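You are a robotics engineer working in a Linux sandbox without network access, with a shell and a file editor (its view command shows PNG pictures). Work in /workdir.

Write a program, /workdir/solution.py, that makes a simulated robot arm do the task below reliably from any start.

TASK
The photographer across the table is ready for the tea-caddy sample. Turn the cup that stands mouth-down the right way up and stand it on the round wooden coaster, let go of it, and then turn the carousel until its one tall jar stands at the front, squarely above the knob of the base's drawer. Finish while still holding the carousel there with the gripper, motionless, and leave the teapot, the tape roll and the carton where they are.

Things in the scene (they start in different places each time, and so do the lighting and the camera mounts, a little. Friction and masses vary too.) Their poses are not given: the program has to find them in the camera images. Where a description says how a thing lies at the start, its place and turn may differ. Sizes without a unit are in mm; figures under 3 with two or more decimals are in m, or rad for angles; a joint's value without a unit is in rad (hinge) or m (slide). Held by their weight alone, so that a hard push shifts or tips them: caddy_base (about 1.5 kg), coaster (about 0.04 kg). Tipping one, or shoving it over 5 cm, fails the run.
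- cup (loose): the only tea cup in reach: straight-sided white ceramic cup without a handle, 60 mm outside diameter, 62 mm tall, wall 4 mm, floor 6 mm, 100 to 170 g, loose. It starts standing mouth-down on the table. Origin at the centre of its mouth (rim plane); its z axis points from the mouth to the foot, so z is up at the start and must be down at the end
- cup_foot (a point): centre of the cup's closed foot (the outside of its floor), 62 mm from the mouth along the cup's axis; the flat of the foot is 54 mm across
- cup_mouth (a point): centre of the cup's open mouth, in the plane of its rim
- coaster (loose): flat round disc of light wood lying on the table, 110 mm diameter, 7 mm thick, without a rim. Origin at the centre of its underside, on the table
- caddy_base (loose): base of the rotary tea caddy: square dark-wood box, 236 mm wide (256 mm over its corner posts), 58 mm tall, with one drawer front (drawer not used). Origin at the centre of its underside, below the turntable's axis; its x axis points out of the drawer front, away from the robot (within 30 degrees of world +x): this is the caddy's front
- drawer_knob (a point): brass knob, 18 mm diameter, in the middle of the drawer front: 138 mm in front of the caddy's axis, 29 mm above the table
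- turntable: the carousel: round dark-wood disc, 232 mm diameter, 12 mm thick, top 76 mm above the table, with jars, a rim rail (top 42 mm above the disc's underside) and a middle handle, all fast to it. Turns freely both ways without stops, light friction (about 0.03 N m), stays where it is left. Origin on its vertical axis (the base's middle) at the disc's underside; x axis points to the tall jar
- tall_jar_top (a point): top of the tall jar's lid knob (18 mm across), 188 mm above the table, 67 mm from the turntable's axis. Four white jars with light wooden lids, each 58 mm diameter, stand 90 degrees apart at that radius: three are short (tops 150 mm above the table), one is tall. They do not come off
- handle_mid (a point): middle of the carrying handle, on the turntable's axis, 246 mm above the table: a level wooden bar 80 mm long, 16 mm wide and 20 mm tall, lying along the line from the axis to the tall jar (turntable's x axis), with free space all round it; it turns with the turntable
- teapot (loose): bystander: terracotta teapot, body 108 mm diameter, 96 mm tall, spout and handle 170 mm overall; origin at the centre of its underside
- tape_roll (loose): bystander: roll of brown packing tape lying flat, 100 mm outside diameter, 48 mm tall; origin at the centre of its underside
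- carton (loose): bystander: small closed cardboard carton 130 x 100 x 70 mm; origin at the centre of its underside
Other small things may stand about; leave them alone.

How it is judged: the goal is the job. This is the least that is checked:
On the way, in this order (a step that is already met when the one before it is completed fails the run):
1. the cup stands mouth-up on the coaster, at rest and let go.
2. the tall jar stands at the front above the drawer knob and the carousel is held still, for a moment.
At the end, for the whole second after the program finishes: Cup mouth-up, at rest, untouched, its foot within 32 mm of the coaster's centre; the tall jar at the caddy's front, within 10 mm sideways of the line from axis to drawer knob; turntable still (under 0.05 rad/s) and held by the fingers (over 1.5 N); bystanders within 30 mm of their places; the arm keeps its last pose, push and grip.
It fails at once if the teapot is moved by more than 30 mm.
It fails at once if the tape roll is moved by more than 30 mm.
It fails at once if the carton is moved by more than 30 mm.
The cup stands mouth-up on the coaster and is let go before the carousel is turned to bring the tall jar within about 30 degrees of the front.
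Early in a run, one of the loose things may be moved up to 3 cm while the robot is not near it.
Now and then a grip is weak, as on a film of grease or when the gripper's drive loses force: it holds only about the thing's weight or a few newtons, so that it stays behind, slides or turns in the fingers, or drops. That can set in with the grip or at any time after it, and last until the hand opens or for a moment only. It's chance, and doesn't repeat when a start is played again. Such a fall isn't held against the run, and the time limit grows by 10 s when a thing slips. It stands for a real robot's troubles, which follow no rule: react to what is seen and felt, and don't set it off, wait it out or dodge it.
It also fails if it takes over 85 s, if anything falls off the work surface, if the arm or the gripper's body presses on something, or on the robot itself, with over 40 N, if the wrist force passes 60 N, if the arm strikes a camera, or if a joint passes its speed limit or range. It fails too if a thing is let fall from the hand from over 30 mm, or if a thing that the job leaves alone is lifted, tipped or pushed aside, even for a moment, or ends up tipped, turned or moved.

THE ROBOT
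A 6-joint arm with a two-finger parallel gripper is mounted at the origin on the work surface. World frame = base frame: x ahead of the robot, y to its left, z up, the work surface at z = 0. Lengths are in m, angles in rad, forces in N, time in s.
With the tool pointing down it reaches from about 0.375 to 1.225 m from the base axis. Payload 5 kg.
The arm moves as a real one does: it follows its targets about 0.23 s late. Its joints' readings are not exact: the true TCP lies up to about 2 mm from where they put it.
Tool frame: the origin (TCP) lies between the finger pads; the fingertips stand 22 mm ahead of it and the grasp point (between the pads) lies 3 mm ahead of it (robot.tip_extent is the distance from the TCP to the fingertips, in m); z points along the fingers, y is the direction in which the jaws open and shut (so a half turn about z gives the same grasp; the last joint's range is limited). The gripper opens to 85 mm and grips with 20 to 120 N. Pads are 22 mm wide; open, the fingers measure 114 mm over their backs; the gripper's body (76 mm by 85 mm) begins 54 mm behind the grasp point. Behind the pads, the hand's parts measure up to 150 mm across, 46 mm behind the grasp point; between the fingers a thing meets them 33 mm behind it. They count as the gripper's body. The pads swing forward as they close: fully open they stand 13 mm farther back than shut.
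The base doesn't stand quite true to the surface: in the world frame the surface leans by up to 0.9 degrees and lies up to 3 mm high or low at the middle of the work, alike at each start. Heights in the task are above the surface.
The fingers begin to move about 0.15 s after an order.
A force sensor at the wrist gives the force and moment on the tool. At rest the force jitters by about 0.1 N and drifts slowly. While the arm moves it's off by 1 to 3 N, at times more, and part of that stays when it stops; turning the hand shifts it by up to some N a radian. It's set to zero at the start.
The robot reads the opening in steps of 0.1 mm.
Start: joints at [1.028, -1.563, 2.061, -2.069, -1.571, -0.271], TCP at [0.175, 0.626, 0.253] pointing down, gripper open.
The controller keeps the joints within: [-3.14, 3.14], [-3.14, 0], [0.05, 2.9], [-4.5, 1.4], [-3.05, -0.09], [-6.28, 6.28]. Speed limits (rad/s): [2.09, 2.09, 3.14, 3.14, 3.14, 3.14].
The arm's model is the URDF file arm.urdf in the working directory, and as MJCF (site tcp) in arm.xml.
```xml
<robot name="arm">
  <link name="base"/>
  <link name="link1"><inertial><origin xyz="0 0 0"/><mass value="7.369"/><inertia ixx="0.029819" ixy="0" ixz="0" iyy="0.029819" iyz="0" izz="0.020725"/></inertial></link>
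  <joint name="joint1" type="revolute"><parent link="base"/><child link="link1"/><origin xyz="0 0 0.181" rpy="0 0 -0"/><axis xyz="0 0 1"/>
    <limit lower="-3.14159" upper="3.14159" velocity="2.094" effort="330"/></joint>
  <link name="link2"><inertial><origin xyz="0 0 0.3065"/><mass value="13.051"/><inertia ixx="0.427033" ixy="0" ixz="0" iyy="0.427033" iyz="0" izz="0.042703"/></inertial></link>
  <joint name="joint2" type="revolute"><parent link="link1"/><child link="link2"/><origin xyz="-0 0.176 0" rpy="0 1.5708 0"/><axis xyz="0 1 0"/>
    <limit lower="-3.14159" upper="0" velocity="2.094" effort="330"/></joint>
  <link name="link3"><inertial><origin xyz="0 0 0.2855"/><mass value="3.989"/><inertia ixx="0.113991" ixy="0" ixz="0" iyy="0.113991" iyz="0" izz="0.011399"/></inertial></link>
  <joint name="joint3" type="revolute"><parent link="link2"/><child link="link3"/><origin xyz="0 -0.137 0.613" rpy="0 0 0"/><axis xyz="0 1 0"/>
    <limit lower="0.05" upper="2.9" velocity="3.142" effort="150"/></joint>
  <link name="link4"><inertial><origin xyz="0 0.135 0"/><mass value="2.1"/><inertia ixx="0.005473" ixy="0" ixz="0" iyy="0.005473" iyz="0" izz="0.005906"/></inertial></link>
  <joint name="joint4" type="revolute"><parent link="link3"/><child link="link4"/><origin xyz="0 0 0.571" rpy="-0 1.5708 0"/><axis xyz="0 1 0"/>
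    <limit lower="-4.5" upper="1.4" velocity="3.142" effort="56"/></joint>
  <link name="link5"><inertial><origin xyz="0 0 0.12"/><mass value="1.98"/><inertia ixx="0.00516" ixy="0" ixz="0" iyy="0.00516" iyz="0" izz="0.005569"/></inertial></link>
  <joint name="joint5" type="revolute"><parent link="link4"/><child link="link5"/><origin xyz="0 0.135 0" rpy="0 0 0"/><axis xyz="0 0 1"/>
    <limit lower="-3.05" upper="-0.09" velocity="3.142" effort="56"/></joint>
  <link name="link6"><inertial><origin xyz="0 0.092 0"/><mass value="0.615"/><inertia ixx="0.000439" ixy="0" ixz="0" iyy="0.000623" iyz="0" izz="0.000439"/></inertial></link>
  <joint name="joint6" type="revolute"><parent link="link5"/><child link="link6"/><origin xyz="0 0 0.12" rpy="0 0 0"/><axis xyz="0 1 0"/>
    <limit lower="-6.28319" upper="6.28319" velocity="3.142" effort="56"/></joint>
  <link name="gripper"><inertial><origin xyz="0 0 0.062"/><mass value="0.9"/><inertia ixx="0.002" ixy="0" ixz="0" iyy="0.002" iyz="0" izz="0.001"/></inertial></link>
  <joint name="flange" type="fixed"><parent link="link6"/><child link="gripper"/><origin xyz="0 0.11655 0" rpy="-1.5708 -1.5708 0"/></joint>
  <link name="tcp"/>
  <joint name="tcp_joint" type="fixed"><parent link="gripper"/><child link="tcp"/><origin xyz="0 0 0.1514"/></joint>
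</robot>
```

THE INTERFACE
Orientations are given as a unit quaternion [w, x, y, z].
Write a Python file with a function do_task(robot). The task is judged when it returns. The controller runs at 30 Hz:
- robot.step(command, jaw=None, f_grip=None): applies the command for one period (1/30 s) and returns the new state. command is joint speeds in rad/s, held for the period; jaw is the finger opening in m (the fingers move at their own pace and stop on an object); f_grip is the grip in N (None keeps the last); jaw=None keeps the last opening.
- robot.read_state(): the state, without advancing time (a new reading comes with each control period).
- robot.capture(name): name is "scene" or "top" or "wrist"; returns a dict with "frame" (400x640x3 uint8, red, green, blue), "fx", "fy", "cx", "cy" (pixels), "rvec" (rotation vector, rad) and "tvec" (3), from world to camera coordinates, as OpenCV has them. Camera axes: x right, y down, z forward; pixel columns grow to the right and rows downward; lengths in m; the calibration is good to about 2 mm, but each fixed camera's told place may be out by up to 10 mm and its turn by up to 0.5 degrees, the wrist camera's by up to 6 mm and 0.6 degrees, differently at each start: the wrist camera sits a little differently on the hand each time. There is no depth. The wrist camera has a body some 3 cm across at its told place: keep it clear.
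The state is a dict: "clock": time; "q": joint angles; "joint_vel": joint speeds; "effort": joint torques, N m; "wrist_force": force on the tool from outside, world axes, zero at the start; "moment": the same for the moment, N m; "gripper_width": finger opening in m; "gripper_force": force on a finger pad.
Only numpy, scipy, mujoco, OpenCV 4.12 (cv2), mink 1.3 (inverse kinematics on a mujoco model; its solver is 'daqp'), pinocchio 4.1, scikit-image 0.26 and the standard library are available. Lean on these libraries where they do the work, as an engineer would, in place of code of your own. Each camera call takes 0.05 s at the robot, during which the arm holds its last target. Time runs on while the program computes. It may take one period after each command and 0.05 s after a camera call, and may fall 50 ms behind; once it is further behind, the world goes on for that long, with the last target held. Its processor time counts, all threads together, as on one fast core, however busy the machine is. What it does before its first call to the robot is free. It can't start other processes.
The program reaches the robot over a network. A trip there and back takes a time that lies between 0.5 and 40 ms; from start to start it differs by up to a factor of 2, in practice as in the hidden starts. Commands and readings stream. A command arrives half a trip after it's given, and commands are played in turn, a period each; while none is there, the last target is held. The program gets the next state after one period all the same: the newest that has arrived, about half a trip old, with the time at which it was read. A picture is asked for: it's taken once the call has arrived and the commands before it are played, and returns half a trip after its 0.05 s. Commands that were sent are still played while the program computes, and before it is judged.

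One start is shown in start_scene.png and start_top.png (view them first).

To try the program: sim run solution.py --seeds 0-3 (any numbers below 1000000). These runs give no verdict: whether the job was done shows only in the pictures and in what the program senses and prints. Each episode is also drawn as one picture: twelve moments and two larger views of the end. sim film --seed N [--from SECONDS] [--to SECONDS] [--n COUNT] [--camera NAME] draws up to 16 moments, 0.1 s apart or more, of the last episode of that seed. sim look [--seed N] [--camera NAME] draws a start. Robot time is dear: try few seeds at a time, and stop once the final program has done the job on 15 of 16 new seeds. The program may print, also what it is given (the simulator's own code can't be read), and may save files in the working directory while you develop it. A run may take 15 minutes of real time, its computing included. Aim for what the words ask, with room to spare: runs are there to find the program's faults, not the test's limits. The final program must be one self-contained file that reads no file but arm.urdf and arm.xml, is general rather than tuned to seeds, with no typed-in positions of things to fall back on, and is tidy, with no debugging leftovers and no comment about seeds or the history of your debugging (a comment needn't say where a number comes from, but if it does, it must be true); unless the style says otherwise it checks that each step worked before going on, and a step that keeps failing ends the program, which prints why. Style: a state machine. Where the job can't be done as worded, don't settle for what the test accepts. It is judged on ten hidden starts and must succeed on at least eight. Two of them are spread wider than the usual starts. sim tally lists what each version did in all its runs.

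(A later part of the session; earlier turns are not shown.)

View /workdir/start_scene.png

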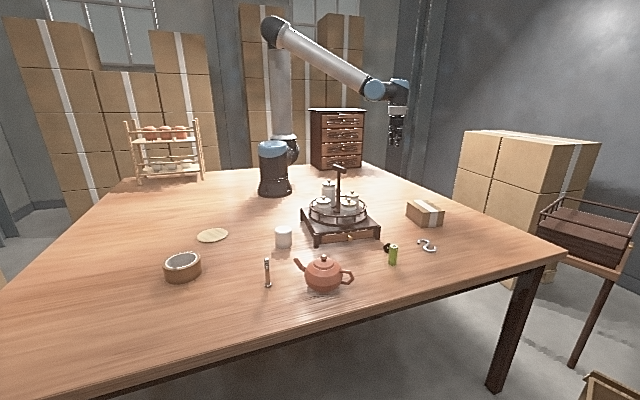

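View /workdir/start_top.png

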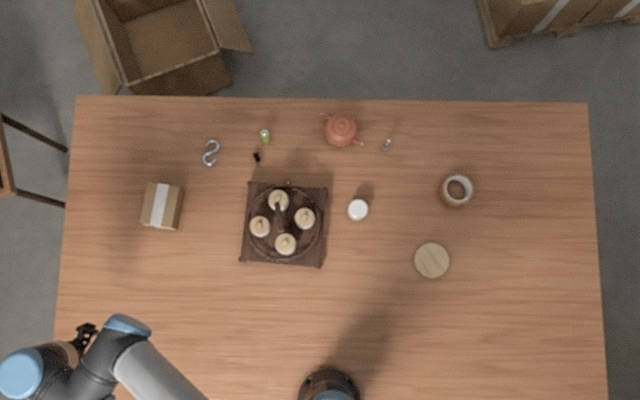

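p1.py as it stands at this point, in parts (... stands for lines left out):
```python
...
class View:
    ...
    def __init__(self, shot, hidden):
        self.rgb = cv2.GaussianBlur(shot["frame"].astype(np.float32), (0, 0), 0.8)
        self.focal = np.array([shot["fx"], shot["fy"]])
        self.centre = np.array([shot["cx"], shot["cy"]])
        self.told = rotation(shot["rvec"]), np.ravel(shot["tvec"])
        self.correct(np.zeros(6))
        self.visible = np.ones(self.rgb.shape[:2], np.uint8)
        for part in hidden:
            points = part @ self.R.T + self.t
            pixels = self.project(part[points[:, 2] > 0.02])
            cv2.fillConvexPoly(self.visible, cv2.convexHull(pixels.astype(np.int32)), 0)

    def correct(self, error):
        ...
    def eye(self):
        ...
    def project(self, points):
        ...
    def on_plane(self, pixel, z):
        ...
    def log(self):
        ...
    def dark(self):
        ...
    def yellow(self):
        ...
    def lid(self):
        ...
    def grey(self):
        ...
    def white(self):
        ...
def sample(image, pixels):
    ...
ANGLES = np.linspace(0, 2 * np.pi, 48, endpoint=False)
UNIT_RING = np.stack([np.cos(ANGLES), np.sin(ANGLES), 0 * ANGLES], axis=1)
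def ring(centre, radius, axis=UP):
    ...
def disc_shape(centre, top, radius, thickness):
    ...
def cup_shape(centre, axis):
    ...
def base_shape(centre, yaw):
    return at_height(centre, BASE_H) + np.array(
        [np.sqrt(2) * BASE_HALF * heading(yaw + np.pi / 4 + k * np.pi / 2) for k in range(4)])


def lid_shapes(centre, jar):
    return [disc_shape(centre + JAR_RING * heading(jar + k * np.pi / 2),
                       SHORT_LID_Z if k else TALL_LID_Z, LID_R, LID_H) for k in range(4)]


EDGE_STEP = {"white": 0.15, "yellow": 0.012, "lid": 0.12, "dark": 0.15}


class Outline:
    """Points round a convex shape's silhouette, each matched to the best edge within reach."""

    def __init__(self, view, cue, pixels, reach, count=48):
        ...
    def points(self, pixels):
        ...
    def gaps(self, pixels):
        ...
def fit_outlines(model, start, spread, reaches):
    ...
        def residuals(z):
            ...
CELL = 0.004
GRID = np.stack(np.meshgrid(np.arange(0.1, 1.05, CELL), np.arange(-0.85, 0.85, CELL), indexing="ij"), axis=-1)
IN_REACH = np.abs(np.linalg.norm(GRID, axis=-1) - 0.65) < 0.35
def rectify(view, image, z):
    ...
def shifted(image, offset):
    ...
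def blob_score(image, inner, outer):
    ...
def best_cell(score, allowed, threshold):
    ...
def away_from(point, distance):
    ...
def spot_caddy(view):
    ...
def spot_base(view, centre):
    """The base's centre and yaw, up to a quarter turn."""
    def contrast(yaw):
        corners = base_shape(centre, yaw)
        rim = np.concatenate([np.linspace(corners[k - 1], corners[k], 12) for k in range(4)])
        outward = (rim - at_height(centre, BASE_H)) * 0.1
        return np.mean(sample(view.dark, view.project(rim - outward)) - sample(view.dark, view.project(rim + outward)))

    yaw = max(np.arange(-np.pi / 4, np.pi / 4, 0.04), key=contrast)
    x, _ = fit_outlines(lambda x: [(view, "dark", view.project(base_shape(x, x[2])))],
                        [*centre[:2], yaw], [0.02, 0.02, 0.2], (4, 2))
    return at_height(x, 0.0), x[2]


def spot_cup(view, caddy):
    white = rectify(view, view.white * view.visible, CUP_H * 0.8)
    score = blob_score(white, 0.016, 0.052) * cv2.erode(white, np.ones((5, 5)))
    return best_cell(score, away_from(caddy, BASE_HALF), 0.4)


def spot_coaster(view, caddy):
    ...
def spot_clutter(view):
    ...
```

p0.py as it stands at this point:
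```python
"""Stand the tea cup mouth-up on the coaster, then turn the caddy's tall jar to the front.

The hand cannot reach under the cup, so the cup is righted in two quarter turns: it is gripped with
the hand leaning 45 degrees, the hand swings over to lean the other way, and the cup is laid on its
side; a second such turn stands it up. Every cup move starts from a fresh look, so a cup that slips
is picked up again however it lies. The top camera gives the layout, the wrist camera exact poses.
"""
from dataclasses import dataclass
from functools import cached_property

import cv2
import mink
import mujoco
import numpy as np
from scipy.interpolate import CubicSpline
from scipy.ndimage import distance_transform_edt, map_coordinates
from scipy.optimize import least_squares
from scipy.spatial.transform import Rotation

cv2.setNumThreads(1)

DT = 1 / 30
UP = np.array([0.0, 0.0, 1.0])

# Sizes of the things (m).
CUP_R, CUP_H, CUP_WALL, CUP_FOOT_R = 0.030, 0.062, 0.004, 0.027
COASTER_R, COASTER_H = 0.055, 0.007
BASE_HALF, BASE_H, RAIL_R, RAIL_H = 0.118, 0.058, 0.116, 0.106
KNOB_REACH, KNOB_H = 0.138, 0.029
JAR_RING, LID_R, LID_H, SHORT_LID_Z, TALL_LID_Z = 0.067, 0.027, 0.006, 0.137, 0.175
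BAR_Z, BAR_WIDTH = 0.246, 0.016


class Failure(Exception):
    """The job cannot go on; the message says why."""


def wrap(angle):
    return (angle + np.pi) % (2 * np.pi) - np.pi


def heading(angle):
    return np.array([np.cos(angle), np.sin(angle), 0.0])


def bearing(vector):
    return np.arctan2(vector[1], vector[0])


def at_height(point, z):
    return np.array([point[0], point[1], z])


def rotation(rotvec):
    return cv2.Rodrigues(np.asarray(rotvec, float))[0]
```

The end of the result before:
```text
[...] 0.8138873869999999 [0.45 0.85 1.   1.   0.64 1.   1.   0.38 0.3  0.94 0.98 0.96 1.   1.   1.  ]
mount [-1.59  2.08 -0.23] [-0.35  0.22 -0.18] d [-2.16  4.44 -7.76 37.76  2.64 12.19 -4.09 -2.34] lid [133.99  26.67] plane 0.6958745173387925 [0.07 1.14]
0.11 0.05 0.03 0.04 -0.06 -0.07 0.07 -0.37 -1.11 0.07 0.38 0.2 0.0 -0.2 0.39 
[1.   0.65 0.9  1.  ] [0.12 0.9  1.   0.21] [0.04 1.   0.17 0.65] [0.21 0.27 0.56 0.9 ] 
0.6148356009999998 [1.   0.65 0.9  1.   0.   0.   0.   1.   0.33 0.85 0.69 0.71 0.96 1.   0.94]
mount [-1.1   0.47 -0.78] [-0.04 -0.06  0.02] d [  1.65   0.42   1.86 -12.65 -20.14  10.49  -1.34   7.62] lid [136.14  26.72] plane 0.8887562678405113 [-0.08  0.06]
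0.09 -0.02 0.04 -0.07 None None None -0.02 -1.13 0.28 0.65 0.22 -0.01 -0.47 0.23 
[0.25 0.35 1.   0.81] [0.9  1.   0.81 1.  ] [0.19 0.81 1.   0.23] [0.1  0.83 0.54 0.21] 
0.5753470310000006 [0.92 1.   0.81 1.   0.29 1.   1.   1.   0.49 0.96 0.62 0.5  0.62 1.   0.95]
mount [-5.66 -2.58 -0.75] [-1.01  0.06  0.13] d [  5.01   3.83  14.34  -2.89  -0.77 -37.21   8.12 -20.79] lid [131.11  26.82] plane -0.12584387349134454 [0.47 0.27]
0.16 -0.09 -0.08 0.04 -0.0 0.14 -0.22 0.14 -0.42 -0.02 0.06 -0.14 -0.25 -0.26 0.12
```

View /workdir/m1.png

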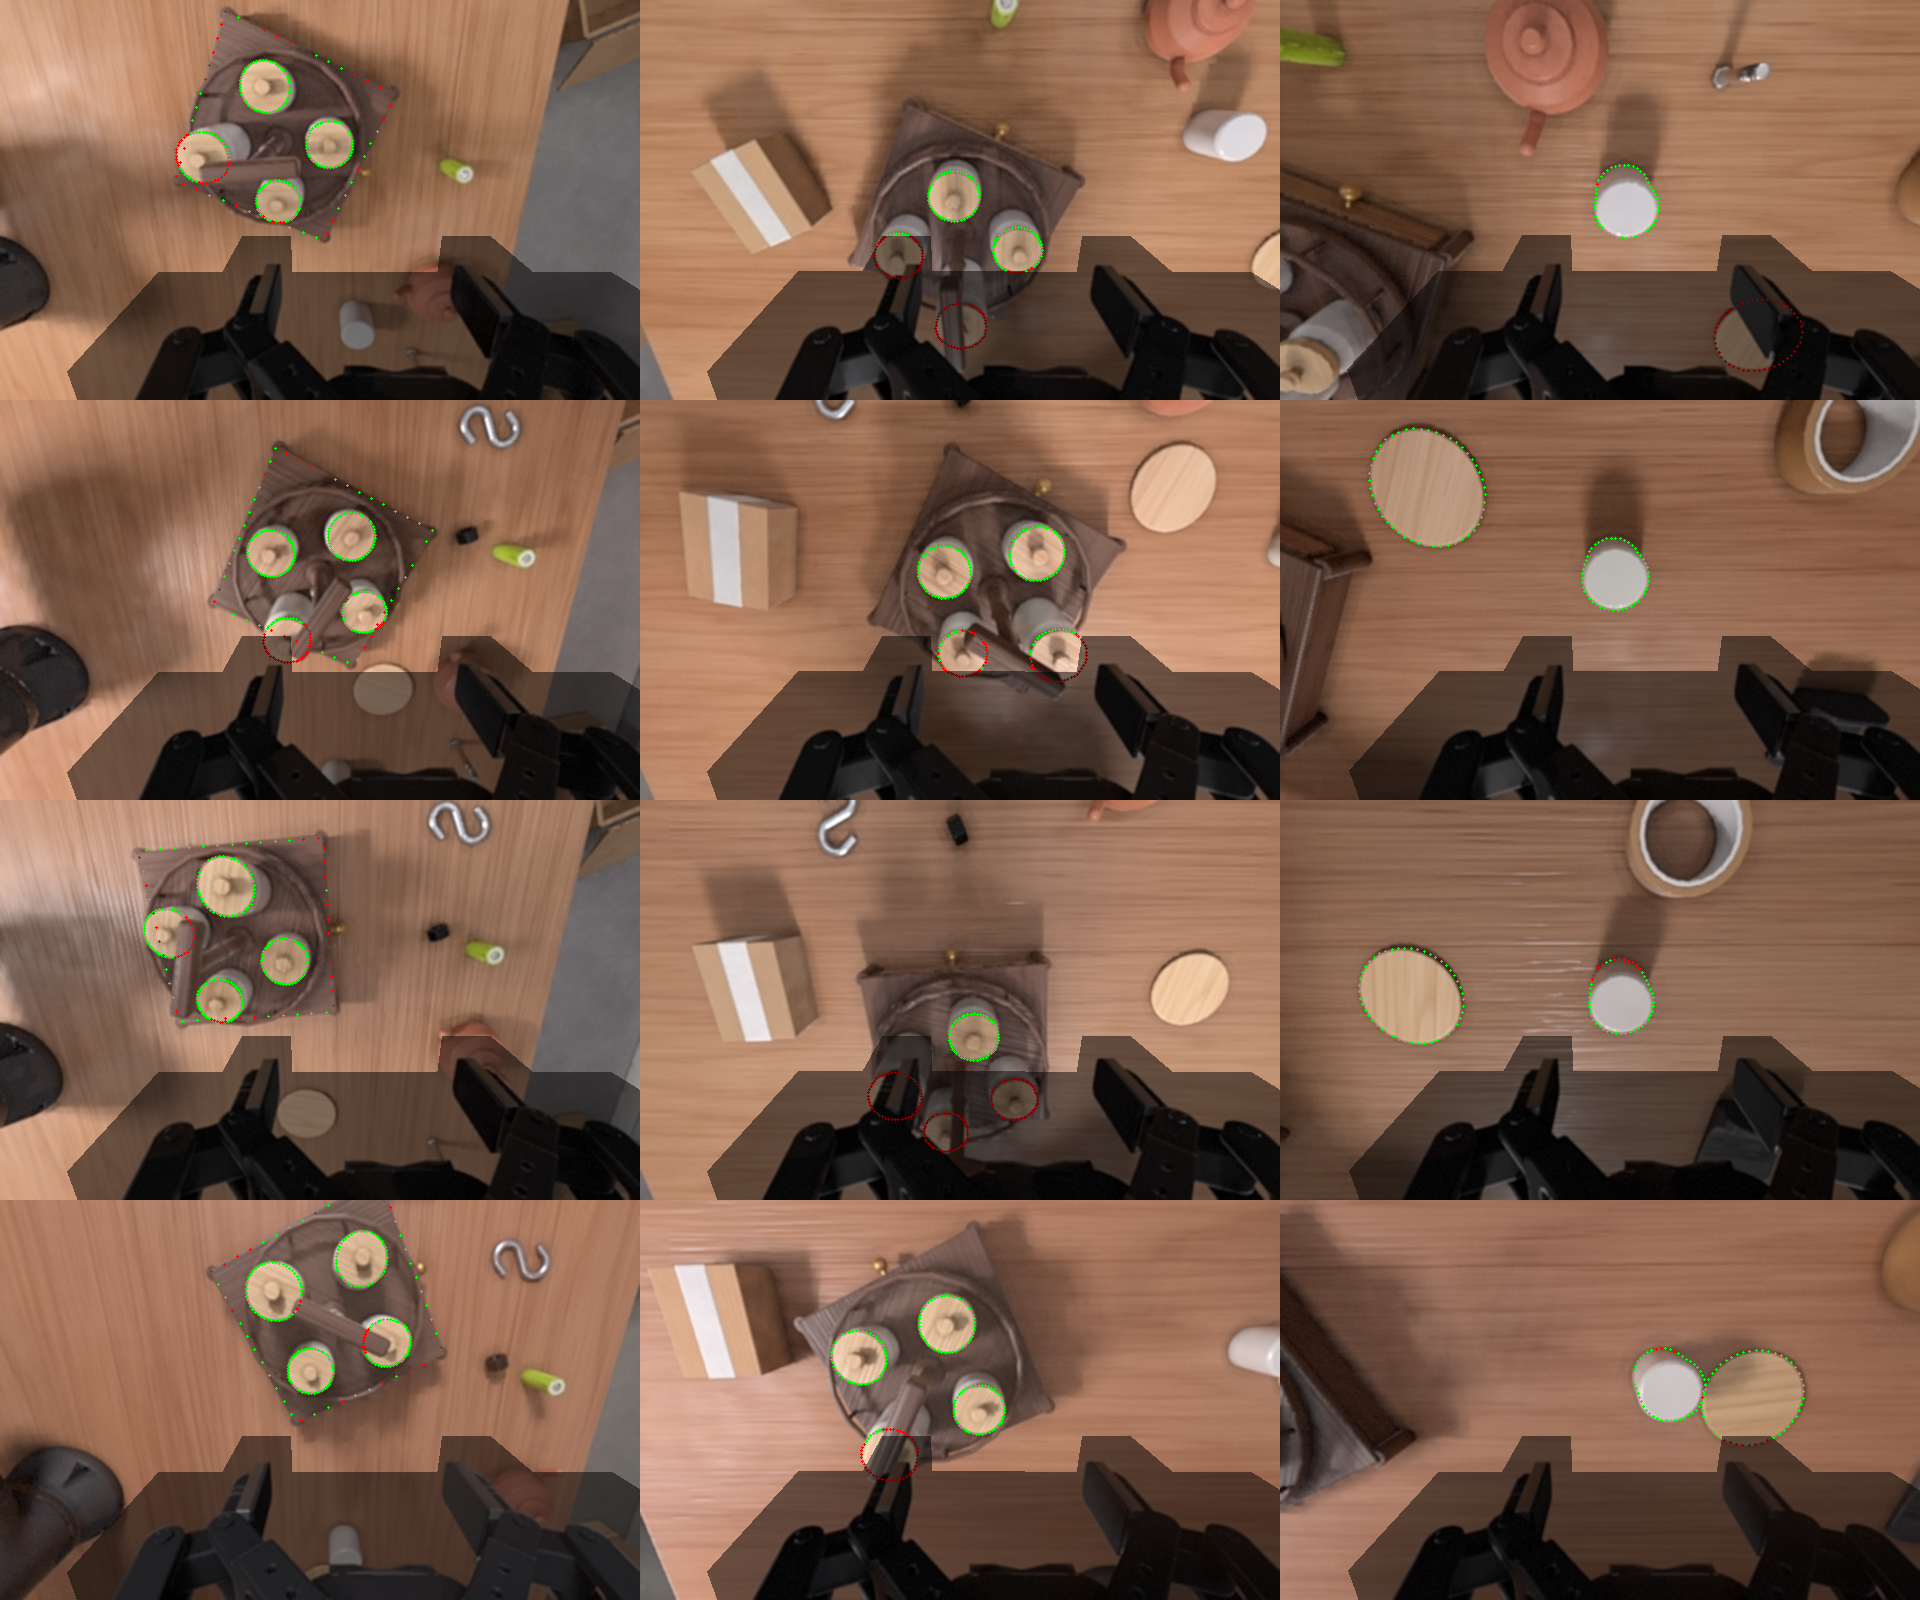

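```bash
cd /workdir; python - <<'E'
s=open('p1.py').read()
s=s.replace('''EDGE_STEP = {"white": 0.15,''','''EDGE_STEP = {"grey": 0.07,''')
s=s.replace('''        self.visible = np.ones(self.rgb.shape[:2], np.uint8)
''','''        self.visible = np.ones(self.rgb.shape[:2], np.uint8)
''')
s=s.replace('''cv2.convexHull(pixels.astype(np.int32)), 0)
''','''cv2.convexHull(pixels.astype(np.int32)), 0)
        self.visible = cv2.erode(self.visible, np.ones((9, 9)), borderValue=0)
''')
s=s.replace('''            points = part @ self.R.T + self.t
            pixels = self.project(part[points[:, 2] > 0.02])
''','''            pixels = self.project(part)
''')
s=s.replace('''    return [disc_shape(centre + JAR_RING * heading(jar + k * np.pi / 2),
                       SHORT_LID_Z if k else TALL_LID_Z, LID_R, LID_H) for k in range(4)]''','''    return [disc_shape(centre + JAR_RING * heading(jar + k * np.pi / 2),
                       centre[2] + (SHORT_LID_Z if k else TALL_LID_Z), LID_R, LID_H) for k in range(4)]''')
s=s.replace("return at_height(centre, BASE_H) + np.array(","return centre + BASE_H * UP + np.array(")
s=s.replace("base_shape(x, x[2])","base_shape(at_height(x, 0.0), x[2])")
open('p1.py','w').write(s)
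s=open('p0.py').read()
s=s.replace("0.067, 0.027, 0.006, 0.137, 0.175","0.067, 0.0268, 0.006, 0.134, 0.172").replace("= 0.118, 0.058","= 0.121, 0.058")
open('p0.py','w').write(s)
E
cat > p2.py <<'E'
# ---------------------------------------------------------------------------------- close looks

@dataclass
class Cup:
    centre: np.ndarray
    axis: np.ndarray  # unit vector from the foot to the mouth

    @property
    def lying(self):
        return abs(self.axis[2]) < 0.7

    @property
    def upright(self):
        return self.axis[2] >= 0.7

    @property
    def depth(self):
        """How far its lowest point is below its centre."""
        return CUP_H / 2 * abs(self.axis[2]) + CUP_R * np.hypot(*self.axis[:2])


@dataclass
class Caddy:
    centre: np.ndarray
    front: float  # bearing of the drawer knob
    jar: float  # bearing of the tall jar


def fit_cup(views, guess, reaches=(14, 6, 3)):
    """The resting cup nearest to the guess, and how well its outline is supported (0 to 1)."""
    def cup(x):
        return Cup(x[:3], heading(x[3]) if guess.lying else guess.axis)

    def model(x):
        shape = cup_shape(x[:3], cup(x).axis)
        return [(view, "grey", view.project(shape)) for view in views]

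    x, support = fit_outlines(model, [*guess.centre, bearing(guess.axis)], [0.02, 0.02, 0.002, 0.4], reaches)
    return cup(x), support.mean()


def fit_coaster(view, guess):
    def model(x):
        return [(view, "yellow", view.project(disc_shape(x, x[2] + COASTER_H, COASTER_R, COASTER_H)))]

    x, support = fit_outlines(model, guess, [0.03, 0.03, 0.001], (40, 20, 8, 3))
    return x, support[0]


def lid_model(views, centre, jar):
    return [(view, "lid", view.project(lid)) for view in views for lid in lid_shapes(centre, jar)]


def fit_lids(view, centre, jar):
    """The carousel's axis and the tall jar's bearing nearest to the guess, and the lids' support."""
    x, support = fit_outlines(lambda x: lid_model([view], x[:3], x[3]), [*centre, jar],
                              [0.02, 0.02, 0.002, 0.15], (16, 6, 3))
    return x[:3], x[3], support


def fit_front(view, centre, yaw):
    """The bearing of the base's side that carries the brass knob, and the knob's contrast."""
    x, _ = fit_outlines(lambda x: [(view, "dark", view.project(base_shape(centre, x[0])))], [yaw], [0.02], (5, 3))

    def contrast(front):
        knob = centre + KNOB_REACH * heading(front) + KNOB_H * UP
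        inside = sample(view.yellow, view.project(ring(knob, 0.004))).max()
        return inside - np.median(sample(view.yellow, view.project(ring(knob, 0.022))))

    sides = wrap(x[0] + np.arange(4) * np.pi / 2)
    front = max(sides[np.abs(sides) < np.radians(58)], key=contrast)
    return front, contrast(front)


E
cat > p3.py <<'E'
# ---------------------------------------------------------------------------------- the arm

# A hand pose is an array (x, y, z, yaw, lean). At lean 0 the fingers point down and the wrist camera
# is on the side that yaw points to. A positive lean points the fingers that way, camera uppermost.
LEAN = np.pi / 4
OPEN = 0.085
JOINT_SPEED = np.array([1.2, 1.2, 1.6, 1.9, 1.9, 2.4])
JOINT_ACCELERATION = np.array([3.0, 3.0, 4.0, 6.0, 6.0, 8.0])

# Spheres (x, y, z, radius) in the tool frame that cover the open hand, its camera and the last joint.
HAND = np.array([[0, side * y, z, r] for side in (-1, 1)
                 for y, z, r in ((0.049, 0.002, 0.014), (0.052, -0.02, 0.016), (0.054, -0.045, 0.023), (0.04, -0.07, 0.028))]
                + [[0, 0, -0.085, 0.046], [0, 0, -0.125, 0.046], [0, 0, -0.175, 0.05], [0, 0, -0.22, 0.06],
                   [0.084, -0.022, -0.122, 0.028], [0, 0, -0.268, 0.08]])


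def pose_of(point, yaw, lean=0.0):
    return np.array([*point, yaw, lean])


def tool_axes(pose):
    """Rotation matrices of one or many hand poses."""
    yaw, lean = pose[..., 3], pose[..., 4]
    cy, sy, cl, sl = np.cos(yaw), np.sin(yaw), np.cos(lean), np.sin(lean)
    rows = [cl * cy, sy, sl * cy, cl * sy, -cy, sl * sy, sl, 0 * cl, -cl]
    return np.stack(rows, axis=-1).reshape(*yaw.shape, 3, 3)


def backed_off(pose, distance):
    result = np.array(pose)
    result[..., :3] -= distance * tool_axes(result)[..., 2]
    return result


def raised(pose, height):
    return pose + [0, 0, height, 0, 0]


def steps_between(start, goal):
    change = np.abs(goal - start)
    return np.linspace(0, 1, 4 + int(change[:3].sum() / 0.04 + change[3:].sum() / 0.25))[:, None]


def line(start, goal):
    return start + steps_between(start, goal) * (goal - start)


def arch(start, goal, height):
    """A curve that leaves start upward and comes down on goal, drawn towards the given height."""
    a, b = start.copy(), goal.copy()
    a[2], b[2] = max(start[2], height), max(goal[2], height)
    s = steps_between(raised(start, -height), goal)
    return (1 - s) ** 3 * start + 3 * s * (1 - s) ** 2 * a + 3 * s ** 2 * (1 - s) * b + s ** 3 * goal


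def box(xs, ys, zs):
    return np.array([[x, y, z] for x in xs for y in ys for z in zs])


class Arm:
    """Kinematics, motion, gripper and cameras. Keeps the joint target that the commands add up to."""

    def __init__(self, robot):
        self.robot = robot
        model = mujoco.MjModel.from_xml_path("arm.xml")
        self.kinematics = mink.Configuration(model)
        self.task = mink.FrameTask("tcp", "site", position_cost=1.0, orientation_cost=1.0, lm_damping=1e-4)
        self.limits = [mink.ConfigurationLimit(model, min_distance_from_limits=0.05)]
        self.mount_error = np.zeros(6)
        self.state = robot.read_state()
        self.target = np.array(self.state["q"])
        point, axes = self.forward(self.target)
        self.pose = pose_of(point, bearing(axes[:, 0]))

    def forward(self, q):
        self.kinematics.update(q)
        data = self.kinematics.data
        return data.site_xpos[0].copy(), data.site_xmat[0].reshape(3, 3).copy()

    def inverse(self, pose, seed):
        self.kinematics.update(seed)
        self.task.set_target(mink.SE3.from_rotation_and_translation(mink.SO3.from_matrix(tool_axes(pose)), pose[:3]))
        for _ in range(30):
            if np.abs(self.task.compute_error(self.kinematics)).max() < 2e-5:
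                return self.kinematics.q
            change = mink.solve_ik(self.kinematics, [self.task], 1.0, "daqp", 1e-8, limits=self.limits)
            self.kinematics.integrate_inplace(change, 0.4 / max(np.abs(change).max(), 0.4))
        raise Failure(f"the arm cannot reach the pose {pose.round(2)}")

    def joint_path(self, poses):
        path = [self.target]
        for pose in poses[1:]:
            path.append(self.inverse(pose, path[-1]))
        return np.array(path)

    def link_spheres(self, q):
        """Spheres (x, y, z, radius) that cover the arm from its base to the wrist."""
        self.kinematics.update(q)
        origins = self.kinematics.data.xpos
        centres = np.concatenate([np.linspace(origins[k], origins[k + 1], n)
                                  for k, n in enumerate((3, 3, 9, 9, 3, 3))])
        return np.column_stack([centres, np.repeat([0.11, 0.1, 0.09, 0.07, 0.065, 0.065], (3, 3, 9, 9, 3, 3))])

    @property
    def tool(self):
        """Measured position and axes of the tool."""
        return self.forward(self.state["q"])

    @property
    def width(self):
        return self.state["gripper_width"]

    def step(self, q=None, **gripper):
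        speed = np.zeros(6) if q is None else np.clip((q - self.target) / DT, -1.2 * JOINT_SPEED, 1.2 * JOINT_SPEED)
        self.state = self.robot.step(speed, **gripper)
        self.target = self.target + speed * DT

    def step_to(self, pose, **gripper):
        self.step(self.inverse(pose, self.target), **gripper)
        self.pose = pose

    def wait(self, seconds):
        """Hold still; returns the mean wrist force."""
        forces = []
        for _ in range(round(seconds / DT)):
            self.step()
            forces.append(self.state["wrist_force"])
        return np.mean(forces, axis=0)

    def settle(self, tolerance=0.002):
        for _ in range(30):
            if np.abs(self.state["q"] - self.target).max() < tolerance:
                break
            self.step()

    def follow(self, poses, speed=0.5, stop_if=None):
        """Run along a path of hand poses. If stop_if() turns true, brake and return False."""
        marks = np.linspace(0, 1, len(poses))
        joints, hand = CubicSpline(marks, self.joint_path(poses)), CubicSpline(marks, poses)
        u = np.linspace(0, 1, 61)
        eased = 3 * u ** 2 - 2 * u ** 3
        q, points = joints(eased), hand(eased)[:, :3]
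        duration = max(np.max(np.abs(np.diff(q, axis=0)) * 60 / JOINT_SPEED),
                       np.sqrt(np.max(np.abs(np.diff(q, 2, axis=0)) * 3600 / JOINT_ACCELERATION)),
                       np.max(np.linalg.norm(np.diff(points, axis=0), axis=1)) * 60 / speed, 0.2)
        u, rate, stopping = 0.0, 1.0, False
        while u < 1 and rate > 0:
            u = min(u + rate * DT / duration, 1.0)
            s = 3 * u ** 2 - 2 * u ** 3
            self.step(joints(s))
            self.pose = hand(s)
            stopping = stopping or (stop_if is not None and stop_if())
            rate -= 0.25 * stopping
        return not stopping

    def move(self, goal, speed=0.5, stop_if=None):
        return self.follow(line(self.pose, goal), speed, stop_if)

    def set_jaw(self, width, force=None):
        """Move the fingers and wait until they have arrived or stopped on something."""
        widths = []
        for _ in range(45):
            self.step(jaw=width, f_grip=force)
            widths.append(self.width)
            if abs(self.width - width) < 0.002 or (len(widths) > 9 and np.ptp(widths[-4:]) < 0.0003):
                break

    def wrist_view(self):
        shot = self.robot.capture("wrist")
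        self.state = self.robot.read_state()
        point, axes = self.tool
        half, tip = self.width / 2, self.robot.tip_extent - 0.013 * (self.width / OPEN) ** 2
        parts = [box((-0.038, 0.038), (-0.043, 0.043), (-0.07, -0.06))]
        for side in (-1, 1):
            parts.append(box((-0.012, 0.012), side * np.array([half, half + 0.012]), (tip - 0.04, tip)))
            parts.append(np.vstack([box((-0.018, 0.018), side * np.array([half - 0.003, half + 0.03]), [tip - 0.044]),
                                    box((-0.02, 0.02), side * np.array([0.008, 0.07]), [-0.07])]))
        view = View(shot, [part @ axes.T + point for part in parts])
        view.correct(self.mount_error)
        return view

    def top_view(self):
        shot = self.robot.capture("top")
        point, axes = self.tool
        spheres = np.vstack([self.link_spheres(self.state["q"]), np.column_stack([HAND[:, :3] @ axes.T + point, HAND[:, 3]])])
        return View(shot, [ring(sphere[:3], sphere[3] + 0.03) for sphere in spheres])


# ---------------------------------------------------------------------------------- keeping clear

CLUTTER_H = 0.10  # everything unnamed is taken to be as tall as the teapot
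CLUTTER_MARGIN = 0.012  # brown rims, as on the tape roll, do not show against the table
ROOMY = 0.045  # clearance beyond which more is of no use
WRIST_REACH = (0.385, 1.15)
YAWS = np.radians(np.arange(-230, 231, 10))


class Scene:
    """What stands on the table, as footprints with heights."""

    def __init__(self, clutter, caddy, coaster):
        self.caddy, self.coaster = caddy, coaster
        self.clutter = distance_transform_edt(~clutter) * CELL - CLUTTER_MARGIN

    def footprints(self, xy):
        """(horizontal distance, height) of each obstacle from the points xy."""
        cells = np.moveaxis((xy - GRID[0, 0]) / CELL, -1, 0)
        offset = xy - self.caddy.centre[:2]
        radius = np.linalg.norm(offset, axis=-1)
        sides = np.abs(offset @ np.array([heading(self.caddy.front), heading(self.caddy.front + np.pi / 2)])[:, :2].T)
        return [(map_coordinates(self.clutter, cells, order=0, mode="nearest"), CLUTTER_H),
                (np.linalg.norm(np.maximum(sides - 0.128, 0), axis=-1), BASE_H + 0.005),
                (np.linalg.norm(offset - KNOB_REACH * heading(self.caddy.front)[:2], axis=-1) - 0.01, 0.04),
                (radius - RAIL_R - 0.004, RAIL_H), (radius - 0.097, 0.19), (radius - 0.042, BAR_Z + 0.012)]

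    def clearance(self, centres, radii):
        """Least gap between a set of spheres (last axis but one) and the obstacles."""
        gaps = [np.hypot(np.maximum(distance, 0), np.maximum(centres[..., 2] - height, 0))
                for distance, height in self.footprints(centres[..., :2])]
        return np.min(np.min(gaps, axis=0) - radii, axis=-1)

    def hand_clearance(self, poses, spheres=HAND):
        """Clearance of the hand at each pose; negative also where the wrist is out of reach."""
        centres = poses[..., None, :3] + spheres[:, :3] @ np.swapaxes(tool_axes(poses), -1, -2)
        reach = np.linalg.norm(centres[..., -1, :2], axis=-1)
        spare = np.minimum(reach - WRIST_REACH[0], WRIST_REACH[1] - reach)
        return np.minimum(self.clearance(centres, spheres[:, 3]), np.where(spare > 0, 0.03 + 0.3 * spare, spare))

    def free_radius(self, xy):
        """Distance from points on the table to the nearest thing, the coaster included."""
        coaster = np.linalg.norm(xy - self.coaster[:2], axis=-1) - COASTER_R
        return np.min([distance for distance, _ in self.footprints(xy)] + [coaster], axis=0)


def tightness(clearance):
    """A cost, in seconds that are worth spending to avoid it."""
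    return 12 * np.maximum(1 - clearance / ROOMY, 0) ** 2 + 1000 * (clearance < 0)


E
cat > p4.py <<'E'
# ---------------------------------------------------------------------------------- the job

CUP_GRIP, HANDLE_GRIP = 45.0, 25.0
GRIP_ALONG, GRIP_SHORT = 0.015, 0.004  # from the cup's centre: along its axis, and back along the fingers
STANDOFF = 0.07
CARRY_Z = 0.062  # height of the cup's centre in the air: its corners clear the table by 19 mm
CADDY_LOOK_Z, CUP_LOOK_Z = 0.37, 0.19
SUPPORTED = 0.6


def cup_grip(cup, yaw, lean):
    """The hand pose that grips the cup across its axis, near the end that faces the hand."""
    pose = pose_of(cup.centre, yaw, lean)
    pose[:3] -= GRIP_ALONG * np.sqrt(2) * np.clip(tool_axes(pose)[:, 2] @ cup.axis, -0.7, 0.7) * cup.axis
    return backed_off(pose, GRIP_SHORT)


def holding(held, centre, yaw, lean):
    """The hand poses that put the centre of the cup, held as given in the tool frame, at centre."""
    yaw, lean, x, y, z = np.broadcast_arrays(yaw, lean, *np.moveaxis(centre, -1, 0))
    poses = np.stack([x, y, z, yaw, lean], axis=-1)
    poses[..., :3] -= tool_axes(poses) @ held.centre
    return poses


def in_world(held, pose):
    axes = tool_axes(pose)
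    return Cup(pose[:3] + axes @ held.centre, axes @ held.axis)


class Job:
    """The state machine. Each state is a method that returns the next state, or None when done."""

    MAX_SETBACKS = 4

    def __init__(self, robot):
        self.arm = Arm(robot)
        self.setbacks = {}
        self.scene = self.cup = self.held = None

    def run(self):
        state = self.survey
        while state is not None:
            print(f"{self.arm.state['clock']:5.1f} s  {state.__name__}")
            state = state()

    def setback(self, reason, next_state):
        """Note a step that did not work; one that keeps failing ends the job."""
        self.setbacks[reason] = self.setbacks.get(reason, 0) + 1
        if self.setbacks[reason] >= self.MAX_SETBACKS:
            raise Failure(f"{reason}, {self.MAX_SETBACKS} times")
        print(f"         {reason}")
        return next_state

    # ------------------------------------------------------------------ getting about

    def arm_clearance(self, poses):
        spheres = np.array([self.arm.link_spheres(q)[15:] for q in self.arm.joint_path(poses)])
        return self.scene.clearance(spheres[..., :3], spheres[..., 3]).min()

    def travel(self, goal, speed=0.6, stop_if=None):
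        """Go to goal on the lowest arch that keeps clear of everything."""
        spheres = HAND if self.held is None else np.vstack([[*self.held.centre, 0.043], HAND])
        best, best_gap = None, 0.0
        for height in (0.0, 0.13, 0.18, 0.24, 0.32, 0.42, 0.55, 0.7):
            path = arch(self.arm.pose, goal, height)
            gaps = self.scene.hand_clearance(path, spheres)
            needed = min(0.035, gaps[0] - 0.003, gaps[-1] - 0.003)
            if gaps.min() > min(needed, 0.0):
                gap = min(gaps.min(), self.arm_clearance(path) + 0.015) - needed
                if best is None or gap > best_gap:
                    best, best_gap = path, gap
                if gap >= 0:
                    break
        if best is None:
            raise Failure(f"there is no clear way to {goal.round(2)}")
        return self.arm.follow(best, speed, stop_if)

    def turning_time(self, yaw):
        return 0.6 * np.abs(yaw - self.arm.pose[3])

    def look_at(self, point, z, yaws=YAWS, lean=0.0, ahead=0.0):
        """Take a wrist picture of the point from TCP height z, at the handiest of the given yaws."""
        poses = np.array([pose_of(at_height(point, z) + ahead * heading(yaw), yaw, lean) for yaw in yaws])
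        poses = np.concatenate([raised(poses, extra) for extra in (0.0, 0.06, 0.12)])
        cost = tightness(self.scene.hand_clearance(poses)) + self.turning_time(poses[:, 3]) + 8 * poses[:, 2]
        self.travel(poses[np.argmin(cost)])
        self.arm.settle()
        return self.arm.wrist_view()

    # ------------------------------------------------------------------ finding things

    def survey(self):
        """Map the table from above, and calibrate the wrist camera on the jars from two opposite sides."""
        arm = self.arm
        top = arm.top_view()
        centre, jar = spot_caddy(top)
        centre, yaw = spot_base(top, centre)
        caddy = Caddy(centre, spot_front(top, centre, yaw), jar)
        clutter, cup, coaster = self.map_table(top, centre)
        if cup is None or coaster is None:
            return self.setback("the cup or the coaster is not in the top camera's picture", self.survey)
        self.scene = Scene(clutter, caddy, coaster)

        views, fits = [], []
        for turn in (0, np.pi):
            views.append(self.look_at(centre, CADDY_LOOK_Z, [np.pi / 2 - turn], ahead=-0.025))
            quarters = [fit_lids(views[-1], centre, jar + k * np.pi / 2) for k in range(4)]
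            fits.append(quarters)
        k = max(range(4), key=lambda k: fits[0][k][2].sum() + fits[1][k][2].sum())

        def model(x):
            for view in views:
                view.correct(x[4:])
            return lid_model(views, x[:3], x[3])

        start = [*(fits[0][k][0] + fits[1][k][0]) / 2, fits[0][k][1], *np.zeros(6)]
        x, support = fit_outlines(model, start, [0.01, 0.01, 0.003, 0.05] + [0.002] * 3 + [0.004] * 3, (12, 6, 3))
        if support.mean() < SUPPORTED:
            return self.setback("the jars' lids are not where the top camera showed them", self.survey)
        arm.mount_error = x[4:]
        caddy.centre, caddy.jar = x[:3], x[3]

        later_clutter, later_cup, later_coaster = self.map_table(arm.top_view(), centre)
        shift = at_height(caddy.centre - centre, 0.0)
        cup = (cup if later_cup is None else later_cup) + shift
        coaster = (coaster if later_coaster is None else later_coaster) + shift
        self.scene = Scene(shifted(clutter | later_clutter, -shift), caddy, coaster)
        self.cup = Cup(at_height(cup, CUP_H / 2), -UP)
        return self.find_cup

    @staticmethod
    def map_table(top, caddy):
        """The clutter, leaving out the three things that are modelled, and the cup's and coaster's places."""
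        cup, coaster = spot_cup(top, caddy), spot_coaster(top, caddy)
        clutter = spot_clutter(top)[0] & away_from(caddy, 0.128) & ~caddy_cells(top, caddy)
        for point, radius in ((cup, 0.052), (coaster, COASTER_R + 0.012)):
            if point is not None:
                clutter &= away_from(point, radius)
        return clutter, cup, coaster

    def find_cup(self):
        """Look at the cup from above and work out how it lies."""
        view = self.look_at(self.cup.centre, CUP_LOOK_Z)
        self.see_coaster(view)
        cup, support = fit_cup([view], self.cup, (40, 20, 8, 3))
        print(cup, support)
        self.cup = cup
        if cup.upright:
            return self.find_jar
        return self.grip_cup

    def see_coaster(self, view):
        coaster, support = fit_coaster(view, at_height(self.scene.coaster, 0.0))
        print("coaster", coaster, support)
        if support > SUPPORTED:
            self.scene.coaster = coaster
        return support > SUPPORTED

    # ------------------------------------------------------------------ moving the cup

    def choose_grip(self):
        cup = self.cup
        yaws = bearing(-cup.axis) + 2 * np.pi * np.array([-1, 0, 1]) if cup.lying else YAWS
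        poses = np.array([cup_grip(cup, yaw, LEAN) for yaw in yaws if abs(yaw) < 4.5])
        gaps = np.min([self.scene.hand_clearance(p) for p in
                       (poses, backed_off(poses, STANDOFF / 2), backed_off(poses, STANDOFF), raised(poses, 0.03))], axis=0)
        best = np.argmin(tightness(gaps) + self.turning_time(poses[:, 3]))
        print("grip", poses[best], gaps[best])
        if gaps[best] < 0:
            raise Failure("there is no room for the hand beside the cup")
        return poses[best]

    def grip_cup(self):
        arm = self.arm
        pose = self.choose_grip()
        standoff = backed_off(pose, STANDOFF)
        if np.linalg.norm(arm.pose[:3] - pose[:3]) < 0.1 and abs(arm.pose[3] - pose[3]) < 0.3:
            arm.follow(arch(arm.pose, standoff, 0.11))
        else:
            self.travel(standoff)
        arm.settle()
        view = arm.wrist_view()
        cup, support = fit_cup([view], self.cup)
        print(cup, support, (cup.centre - self.cup.centre) * 1e3)
        self.cup = cup
        if support < SUPPORTED:
            return self.setback("the cup is not as expected", self.find_cup)
        yaw = pose[3] + wrap(bearing(-cup.axis) - pose[3]) if cup.lying else pose[3]
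        pose = cup_grip(cup, yaw, pose[4])
        arm.move(pose, 0.15)
        arm.settle(0.003)
        arm.wrist_view()
        arm.set_jaw(0.0, CUP_GRIP)
        arm.wrist_view()
        axes = tool_axes(pose)
        self.held = Cup(axes.T @ (cup.centre - pose[:3]), axes.T @ cup.axis)
        return self.carry_cup

    def choose_turning_place(self):
        """A clear patch of table, and a yaw at which the hand can swing over there."""
        here = in_world(self.held, self.arm.pose).centre
        spots = np.vstack([here[:2], GRID[::5, ::5][IN_REACH[::5, ::5]]])
        cost = (5 * np.linalg.norm(spots - here[:2], axis=1) + 3 * np.linalg.norm(spots - self.scene.coaster[:2], axis=1)
                + tightness(self.scene.free_radius(spots) - 0.055))
        nearest = np.argsort(cost)[:120]
        centres = np.column_stack([spots[nearest], np.full(len(nearest), CUP_R)])[:, None]
        swing = [holding(self.held, centres, YAWS[::2], lean) for lean in (-LEAN, LEAN)]
        gaps = np.min([self.scene.hand_clearance(backed_off(p, back)) for p in swing for back in (0, STANDOFF)], axis=0)
        total = cost[nearest, None] + tightness(gaps) + self.turning_time(YAWS[::2])
        i, j = np.unravel_index(np.argmin(total), total.shape)
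        print("spot", spots[nearest[i]], YAWS[::2][j], gaps[i, j], total[i, j])
        if total[i, j] > 500:
            raise Failure("there is no clear patch of table to turn the cup on")
        return at_height(spots[nearest[i]], CARRY_Z), YAWS[::2][j]

    def choose_coaster_yaw(self, lean):
        poses = holding(self.held, self.scene.coaster + (COASTER_H + CUP_H / 2) * UP, YAWS, lean)
        gaps = np.min([self.scene.hand_clearance(backed_off(poses, back)) for back in (0, STANDOFF / 2, STANDOFF)], axis=0)
        best = np.argmin(tightness(gaps) + self.turning_time(YAWS))
        print("place", YAWS[best], gaps[best])
        if gaps[best] < 0:
            raise Failure("there is no room for the hand beside the coaster")
        return YAWS[best]

    def swing_over(self):
        pose = self.arm.pose
        centre = in_world(self.held, pose).centre
        self.arm.follow(holding(self.held, centre, pose[3], np.linspace(pose[4], -LEAN, 10)), 0.3)

    def carry_cup(self):
        arm = self.arm
        arm.move(raised(arm.pose, CARRY_Z - CUP_R), 0.12)
        arm.settle(0.01)
        arm.wrist_view()
        if not self.cup.lying:
            spot, yaw = self.choose_turning_place()
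            self.travel(holding(self.held, spot, yaw, LEAN), 0.3)
            self.swing_over()
            self.surface = 0.0
        else:
            self.swing_over()
            yaw = self.choose_coaster_yaw(-LEAN)
            self.travel(holding(self.held, at_height(self.scene.coaster, CARRY_Z), yaw, -LEAN), 0.3)
            self.surface = COASTER_H
        arm.settle(0.01)
        arm.wrist_view()
        return self.set_cup_down

    def set_cup_down(self):
        arm = self.arm
        cup = in_world(self.held, arm.pose)
        arm.move(raised(arm.pose, self.surface + 0.008 - (cup.centre[2] - cup.depth)), 0.1)
        arm.settle(0.003)
        rest = arm.wait(0.15)[2]
        for _ in range(70):
            arm.step_to(raised(arm.pose, -0.010 * DT))
            if arm.state["wrist_force"][2] - rest > 3.0:
                break
        arm.step_to(pose_of(at_height(arm.pose, arm.tool[0][2]), *arm.pose[3:]))
        cup = in_world(self.held, arm.pose)
        print("touch", cup.centre[2] - cup.depth - self.surface)
        arm.wait(0.3)
        arm.wrist_view()
        arm.set_jaw(OPEN)
        arm.wrist_view()
        self.held = None
        self.cup = Cup(at_height(cup.centre, self.surface + cup.depth), cup.axis)
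        arm.move(backed_off(arm.pose, STANDOFF), 0.2)
        if cup.lying:
            for yaw in (0, 1.0, 2.4, 3.14):
                self.look_at(cup.centre, CUP_LOOK_Z, [arm.pose[3] * 0 + wrap(bearing(cup.axis)) + yaw * -np.sign(wrap(bearing(cup.axis)))], lean=-0.25, ahead=0.1)
            self.look_at(cup.centre, CUP_LOOK_Z)
        return self.grip_cup if cup.lying else self.find_cup

    # ------------------------------------------------------------------ turning the carousel

    def find_jar(self):
        self.look_at(self.cup.centre, CUP_LOOK_Z, lean=-0.25, ahead=0.1)
        caddy = self.scene.caddy
        turn = wrap(caddy.front - caddy.jar)
        yaws = caddy.jar + 2 * np.pi * np.array([-1, 0, 1])
        view = self.look_at(caddy.centre, CADDY_LOOK_Z, yaws[(np.abs(yaws) < 5) & (np.abs(yaws + turn) < 5)], ahead=-0.025)
        centre, jar, support = fit_lids(view, caddy.centre, caddy.jar)
        print(centre - caddy.centre, jar - caddy.jar, support, caddy.front, fit_front(view, centre, caddy.front))
        caddy.centre, caddy.jar = centre, jar
        return self.grip_handle

    def grip_handle(self):
        arm, caddy = self.arm, self.scene.caddy
        yaw = arm.pose[3] + wrap(caddy.jar - arm.pose[3])
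        pose = pose_of(caddy.centre + (BAR_Z + 0.010) * UP, yaw)
        arm.step(jaw=0.05)
        arm.follow(arch(arm.pose, pose, 0.0) if False else np.vstack([line(arm.pose, raised(pose, 0.05))]), 0.25)
        arm.move(pose, 0.12)
        arm.settle()
        arm.wrist_view()
        arm.set_jaw(0.024)
        rest = arm.wait(0.3)
        for w in np.arange(0.024, 0.012, -0.0005):
            arm.step(jaw=w, f_grip=HANDLE_GRIP)
        arm.set_jaw(0.0, HANDLE_GRIP)
        print("handle", tool_axes(pose).T @ (arm.wait(0.3) - rest), arm.width)
        arm.wrist_view()
        return self.turn_carousel

    def turn_carousel(self):
        arm, caddy = self.arm, self.scene.caddy
        start, turn = arm.pose, wrap(caddy.front - caddy.jar)
        for u in np.linspace(0, 1, int(30 * (1 + abs(turn) / 0.8))):
            arm.step_to(start + [0, 0, 0, turn * (3 * u * u - 2 * u ** 3), 0])
        arm.wait(1.0)
        view = arm.wrist_view()
        centre, jar, support = fit_lids(view, caddy.centre, caddy.front)
        print(centre - caddy.centre, jar - caddy.front, support, caddy.front, fit_front(view, centre, caddy.front))
        return None


def do_task(robot):
    try:
        Job(robot).run()
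    except Failure as failure:
        print(f"Stopped: {failure}.")
E
python - <<'E'
s=open('p1.py').read()
s=s.replace('''def spot_cup(view, caddy):''','''def spot_front(view, centre, yaw):
    """The bearing of the base's side that faces away from the robot and carries the brass knob."""
    def brass(front):
        knob = centre + KNOB_REACH * heading(front) + KNOB_H * UP
        return sample(view.yellow, view.project(ring(knob, 0.005))).max()

    sides = wrap(yaw + np.arange(4) * np.pi / 2)
    return max(sides[np.abs(sides) < np.radians(55)], key=brass)


def caddy_cells(view, caddy):
    """The cells of GRID that the caddy covers in the picture."""
    lids = ring(at_height(caddy.centre, 0.19), 0.10)
    corners = caddy.centre + (base_shape(caddy.centre, caddy.front) - caddy.centre) * [1.15, 1.15, 1]
    knob = ring(caddy.centre + KNOB_REACH * heading(caddy.front) + KNOB_H * UP, 0.018)
    mask = np.zeros_like(view.visible)
    for part in (lids, np.vstack([corners, corners * [1, 1, 0]]), knob):
        cv2.fillConvexPoly(mask, cv2.convexHull(view.project(part).round().astype(np.int32)), 1)
    return rectify(view, mask, 0.03) > 0


def spot_cup(view, caddy):''')
open('p1.py','w').write(s)
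s=open('p4.py').read()
s=s.replace("self.map_table(top, centre)","self.map_table(top, caddy)")
s=s.replace('''        caddy.centre, caddy.jar = x[:3], x[3]

        later_clutter, later_cup, later_coaster = self.map_table(arm.top_view(), centre)
''','''        later_clutter, later_cup, later_coaster = self.map_table(arm.top_view(), caddy)
        caddy.centre, caddy.jar = x[:3], x[3]
        print(x*1e3, support)
''')
s=s.replace("spot_cup(top, caddy), spot_coaster(top, caddy)","spot_cup(top, caddy.centre), spot_coaster(top, caddy.centre)")
s=s.replace("& away_from(caddy, 0.128) ","")
open('p4.py','w').write(s)
E
cat > devfoot.py <<'E'


# ---- development wrapper
import pickle, os, sys, traceback
np.set_printoptions(precision=4, suppress=True, linewidth=200)
class Rec:
    def __init__(s, r): s.r=r; s.tip_extent=r.tip_extent; s.caps=[]; s.log=[]; s.job=None
    def read_state(s): return s.r.read_state()
    def step(s, v, **k):
        st=s.r.step(v, **k); s.log.append((np.array(v),k,st)); return st
    def capture(s, n):
        c=s.r.capture(n); d=dict(c); d['name']=n; d['state']=s.r.read_state()
        f=sys._getframe(2); d['by']=f.f_code.co_name+'<'+f.f_back.f_code.co_name
        j=s.job; d['mount']=j.arm.mount_error.copy(); d['pose']=j.arm.pose.copy()
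        d['cup']=None if j.cup is None else (j.cup.centre.copy(),j.cup.axis.copy())
        d['held']=None if j.held is None else (j.held.centre.copy(),j.held.axis.copy())
        d['caddy']=None if j.scene is None else (j.scene.caddy.centre.copy(),j.scene.caddy.front,j.scene.caddy.jar)
        d['coaster']=None if j.scene is None else j.scene.coaster.copy()
        s.caps.append(d); return c
def do_task(robot):
    r=Rec(robot)
    try:
        r.job=Job(r); r.job.run()
    except Failure as f: print('Stopped:',f)
    except Exception: print(traceback.format_exc())
    finally:
        name='data/r%03d_%03d.pkl'%(len(os.listdir('data')),int(abs(r.caps[0]['tvec'][0])*1e6)%1000)
        pickle.dump((r.caps,r.log),open(name,'wb')); print(name)
E
cat > build.sh <<'E'
cat p0.py p1.py p2.py p3.py p4.py > solution.py; cat solution.py devfoot.py > dev.py
E
sh build.sh; sim run dev.py --seeds 0
```

```text
seed 0: ran (50.92 s, 0.46 s of it while the program computed)
  peaks (forces smoothed over 0.04 s; joint_speed as a share of its limit): {'wrist_N': 18.83, 'joint_speed': 0.74}
  printed:
      0.0 s  survey
    [ 516.6306  197.9948    1.4709 4131.2128    1.0979    6.2555    0.6038    6.3856   -5.8991   -0.4452] [0.3333 0.8958 1.     1.     1.     1.     0.7292 0.875 ]
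      6.0 s  find_cup
    coaster [ 0.6329 -0.0452 -0.    ] 0.0625
    Cup(centre=array([ 0.5555, -0.2306,  0.0314]), axis=array([-0., -0., -1.])) 0.9583333333333334
      8.4 s  grip_cup
    grip [ 0.5555 -0.2278  0.0491 -1.5708  0.7854] 0.055704728639099185
    Cup(centre=array([ 0.5561, -0.2294,  0.0321]), axis=array([-0., -0., -1.])) 1.0 [0.5539 1.2125 0.6791]
     11.7 s  carry_cup
    spot [ 0.5561 -0.2294] -1.9198621771937625 0.06234696533350923 0.8083083625291134
     14.8 s  set_cup_down
    touch -0.0017867396229036756
     26.6 s  grip_cup
    grip [ 0.5621 -0.2128  0.0328 -1.9199  0.7854] 0.062141660162959564
    Cup(centre=array([ 0.5588, -0.2303,  0.0323]), axis=array([0.3438, 0.939 , 0.    ])) 0.9583333333333334 [ 2.6862 -0.855   2.276 ]
     29.9 s  carry_cup
    place -2.2689280275926285 0.03317257809100496
     33.5 s  set_cup_down
    touch -0.003457944521341236
     37.0 s  find_cup
    coaster [ 0.6318 -0.0458  0.    ] 0.8541666666666666
    Cup(centre=array([ 0.6338, -0.0473,  0.0401]), axis=array([0., 0., 1.])) 0.875
     38.6 s  find_jar
    [-0.0001  0.0001 -0.0001] -0.00179952217188184 [1.     1.     0.3958 0.9375] -0.4959184475068552 (np.float64(-0.4885931486474333), np.float32(0.15322323))
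     41.8 s  grip_handle
    handle [ 1.8842  5.9248 -5.2295] 0.01545
     45.4 s  turn_carousel
    [-0.002  -0.0011 -0.0006] 0.005094490223124748 [1.     1.     0.1875 0.6875] -0.4959184475068552 (np.float64(-0.4911036419934236), np.float32(0.17716467))
    data/r004_396.pkl
seed 0 drawn, picture: /workdir/pics/film_7_0.png
1 run
```

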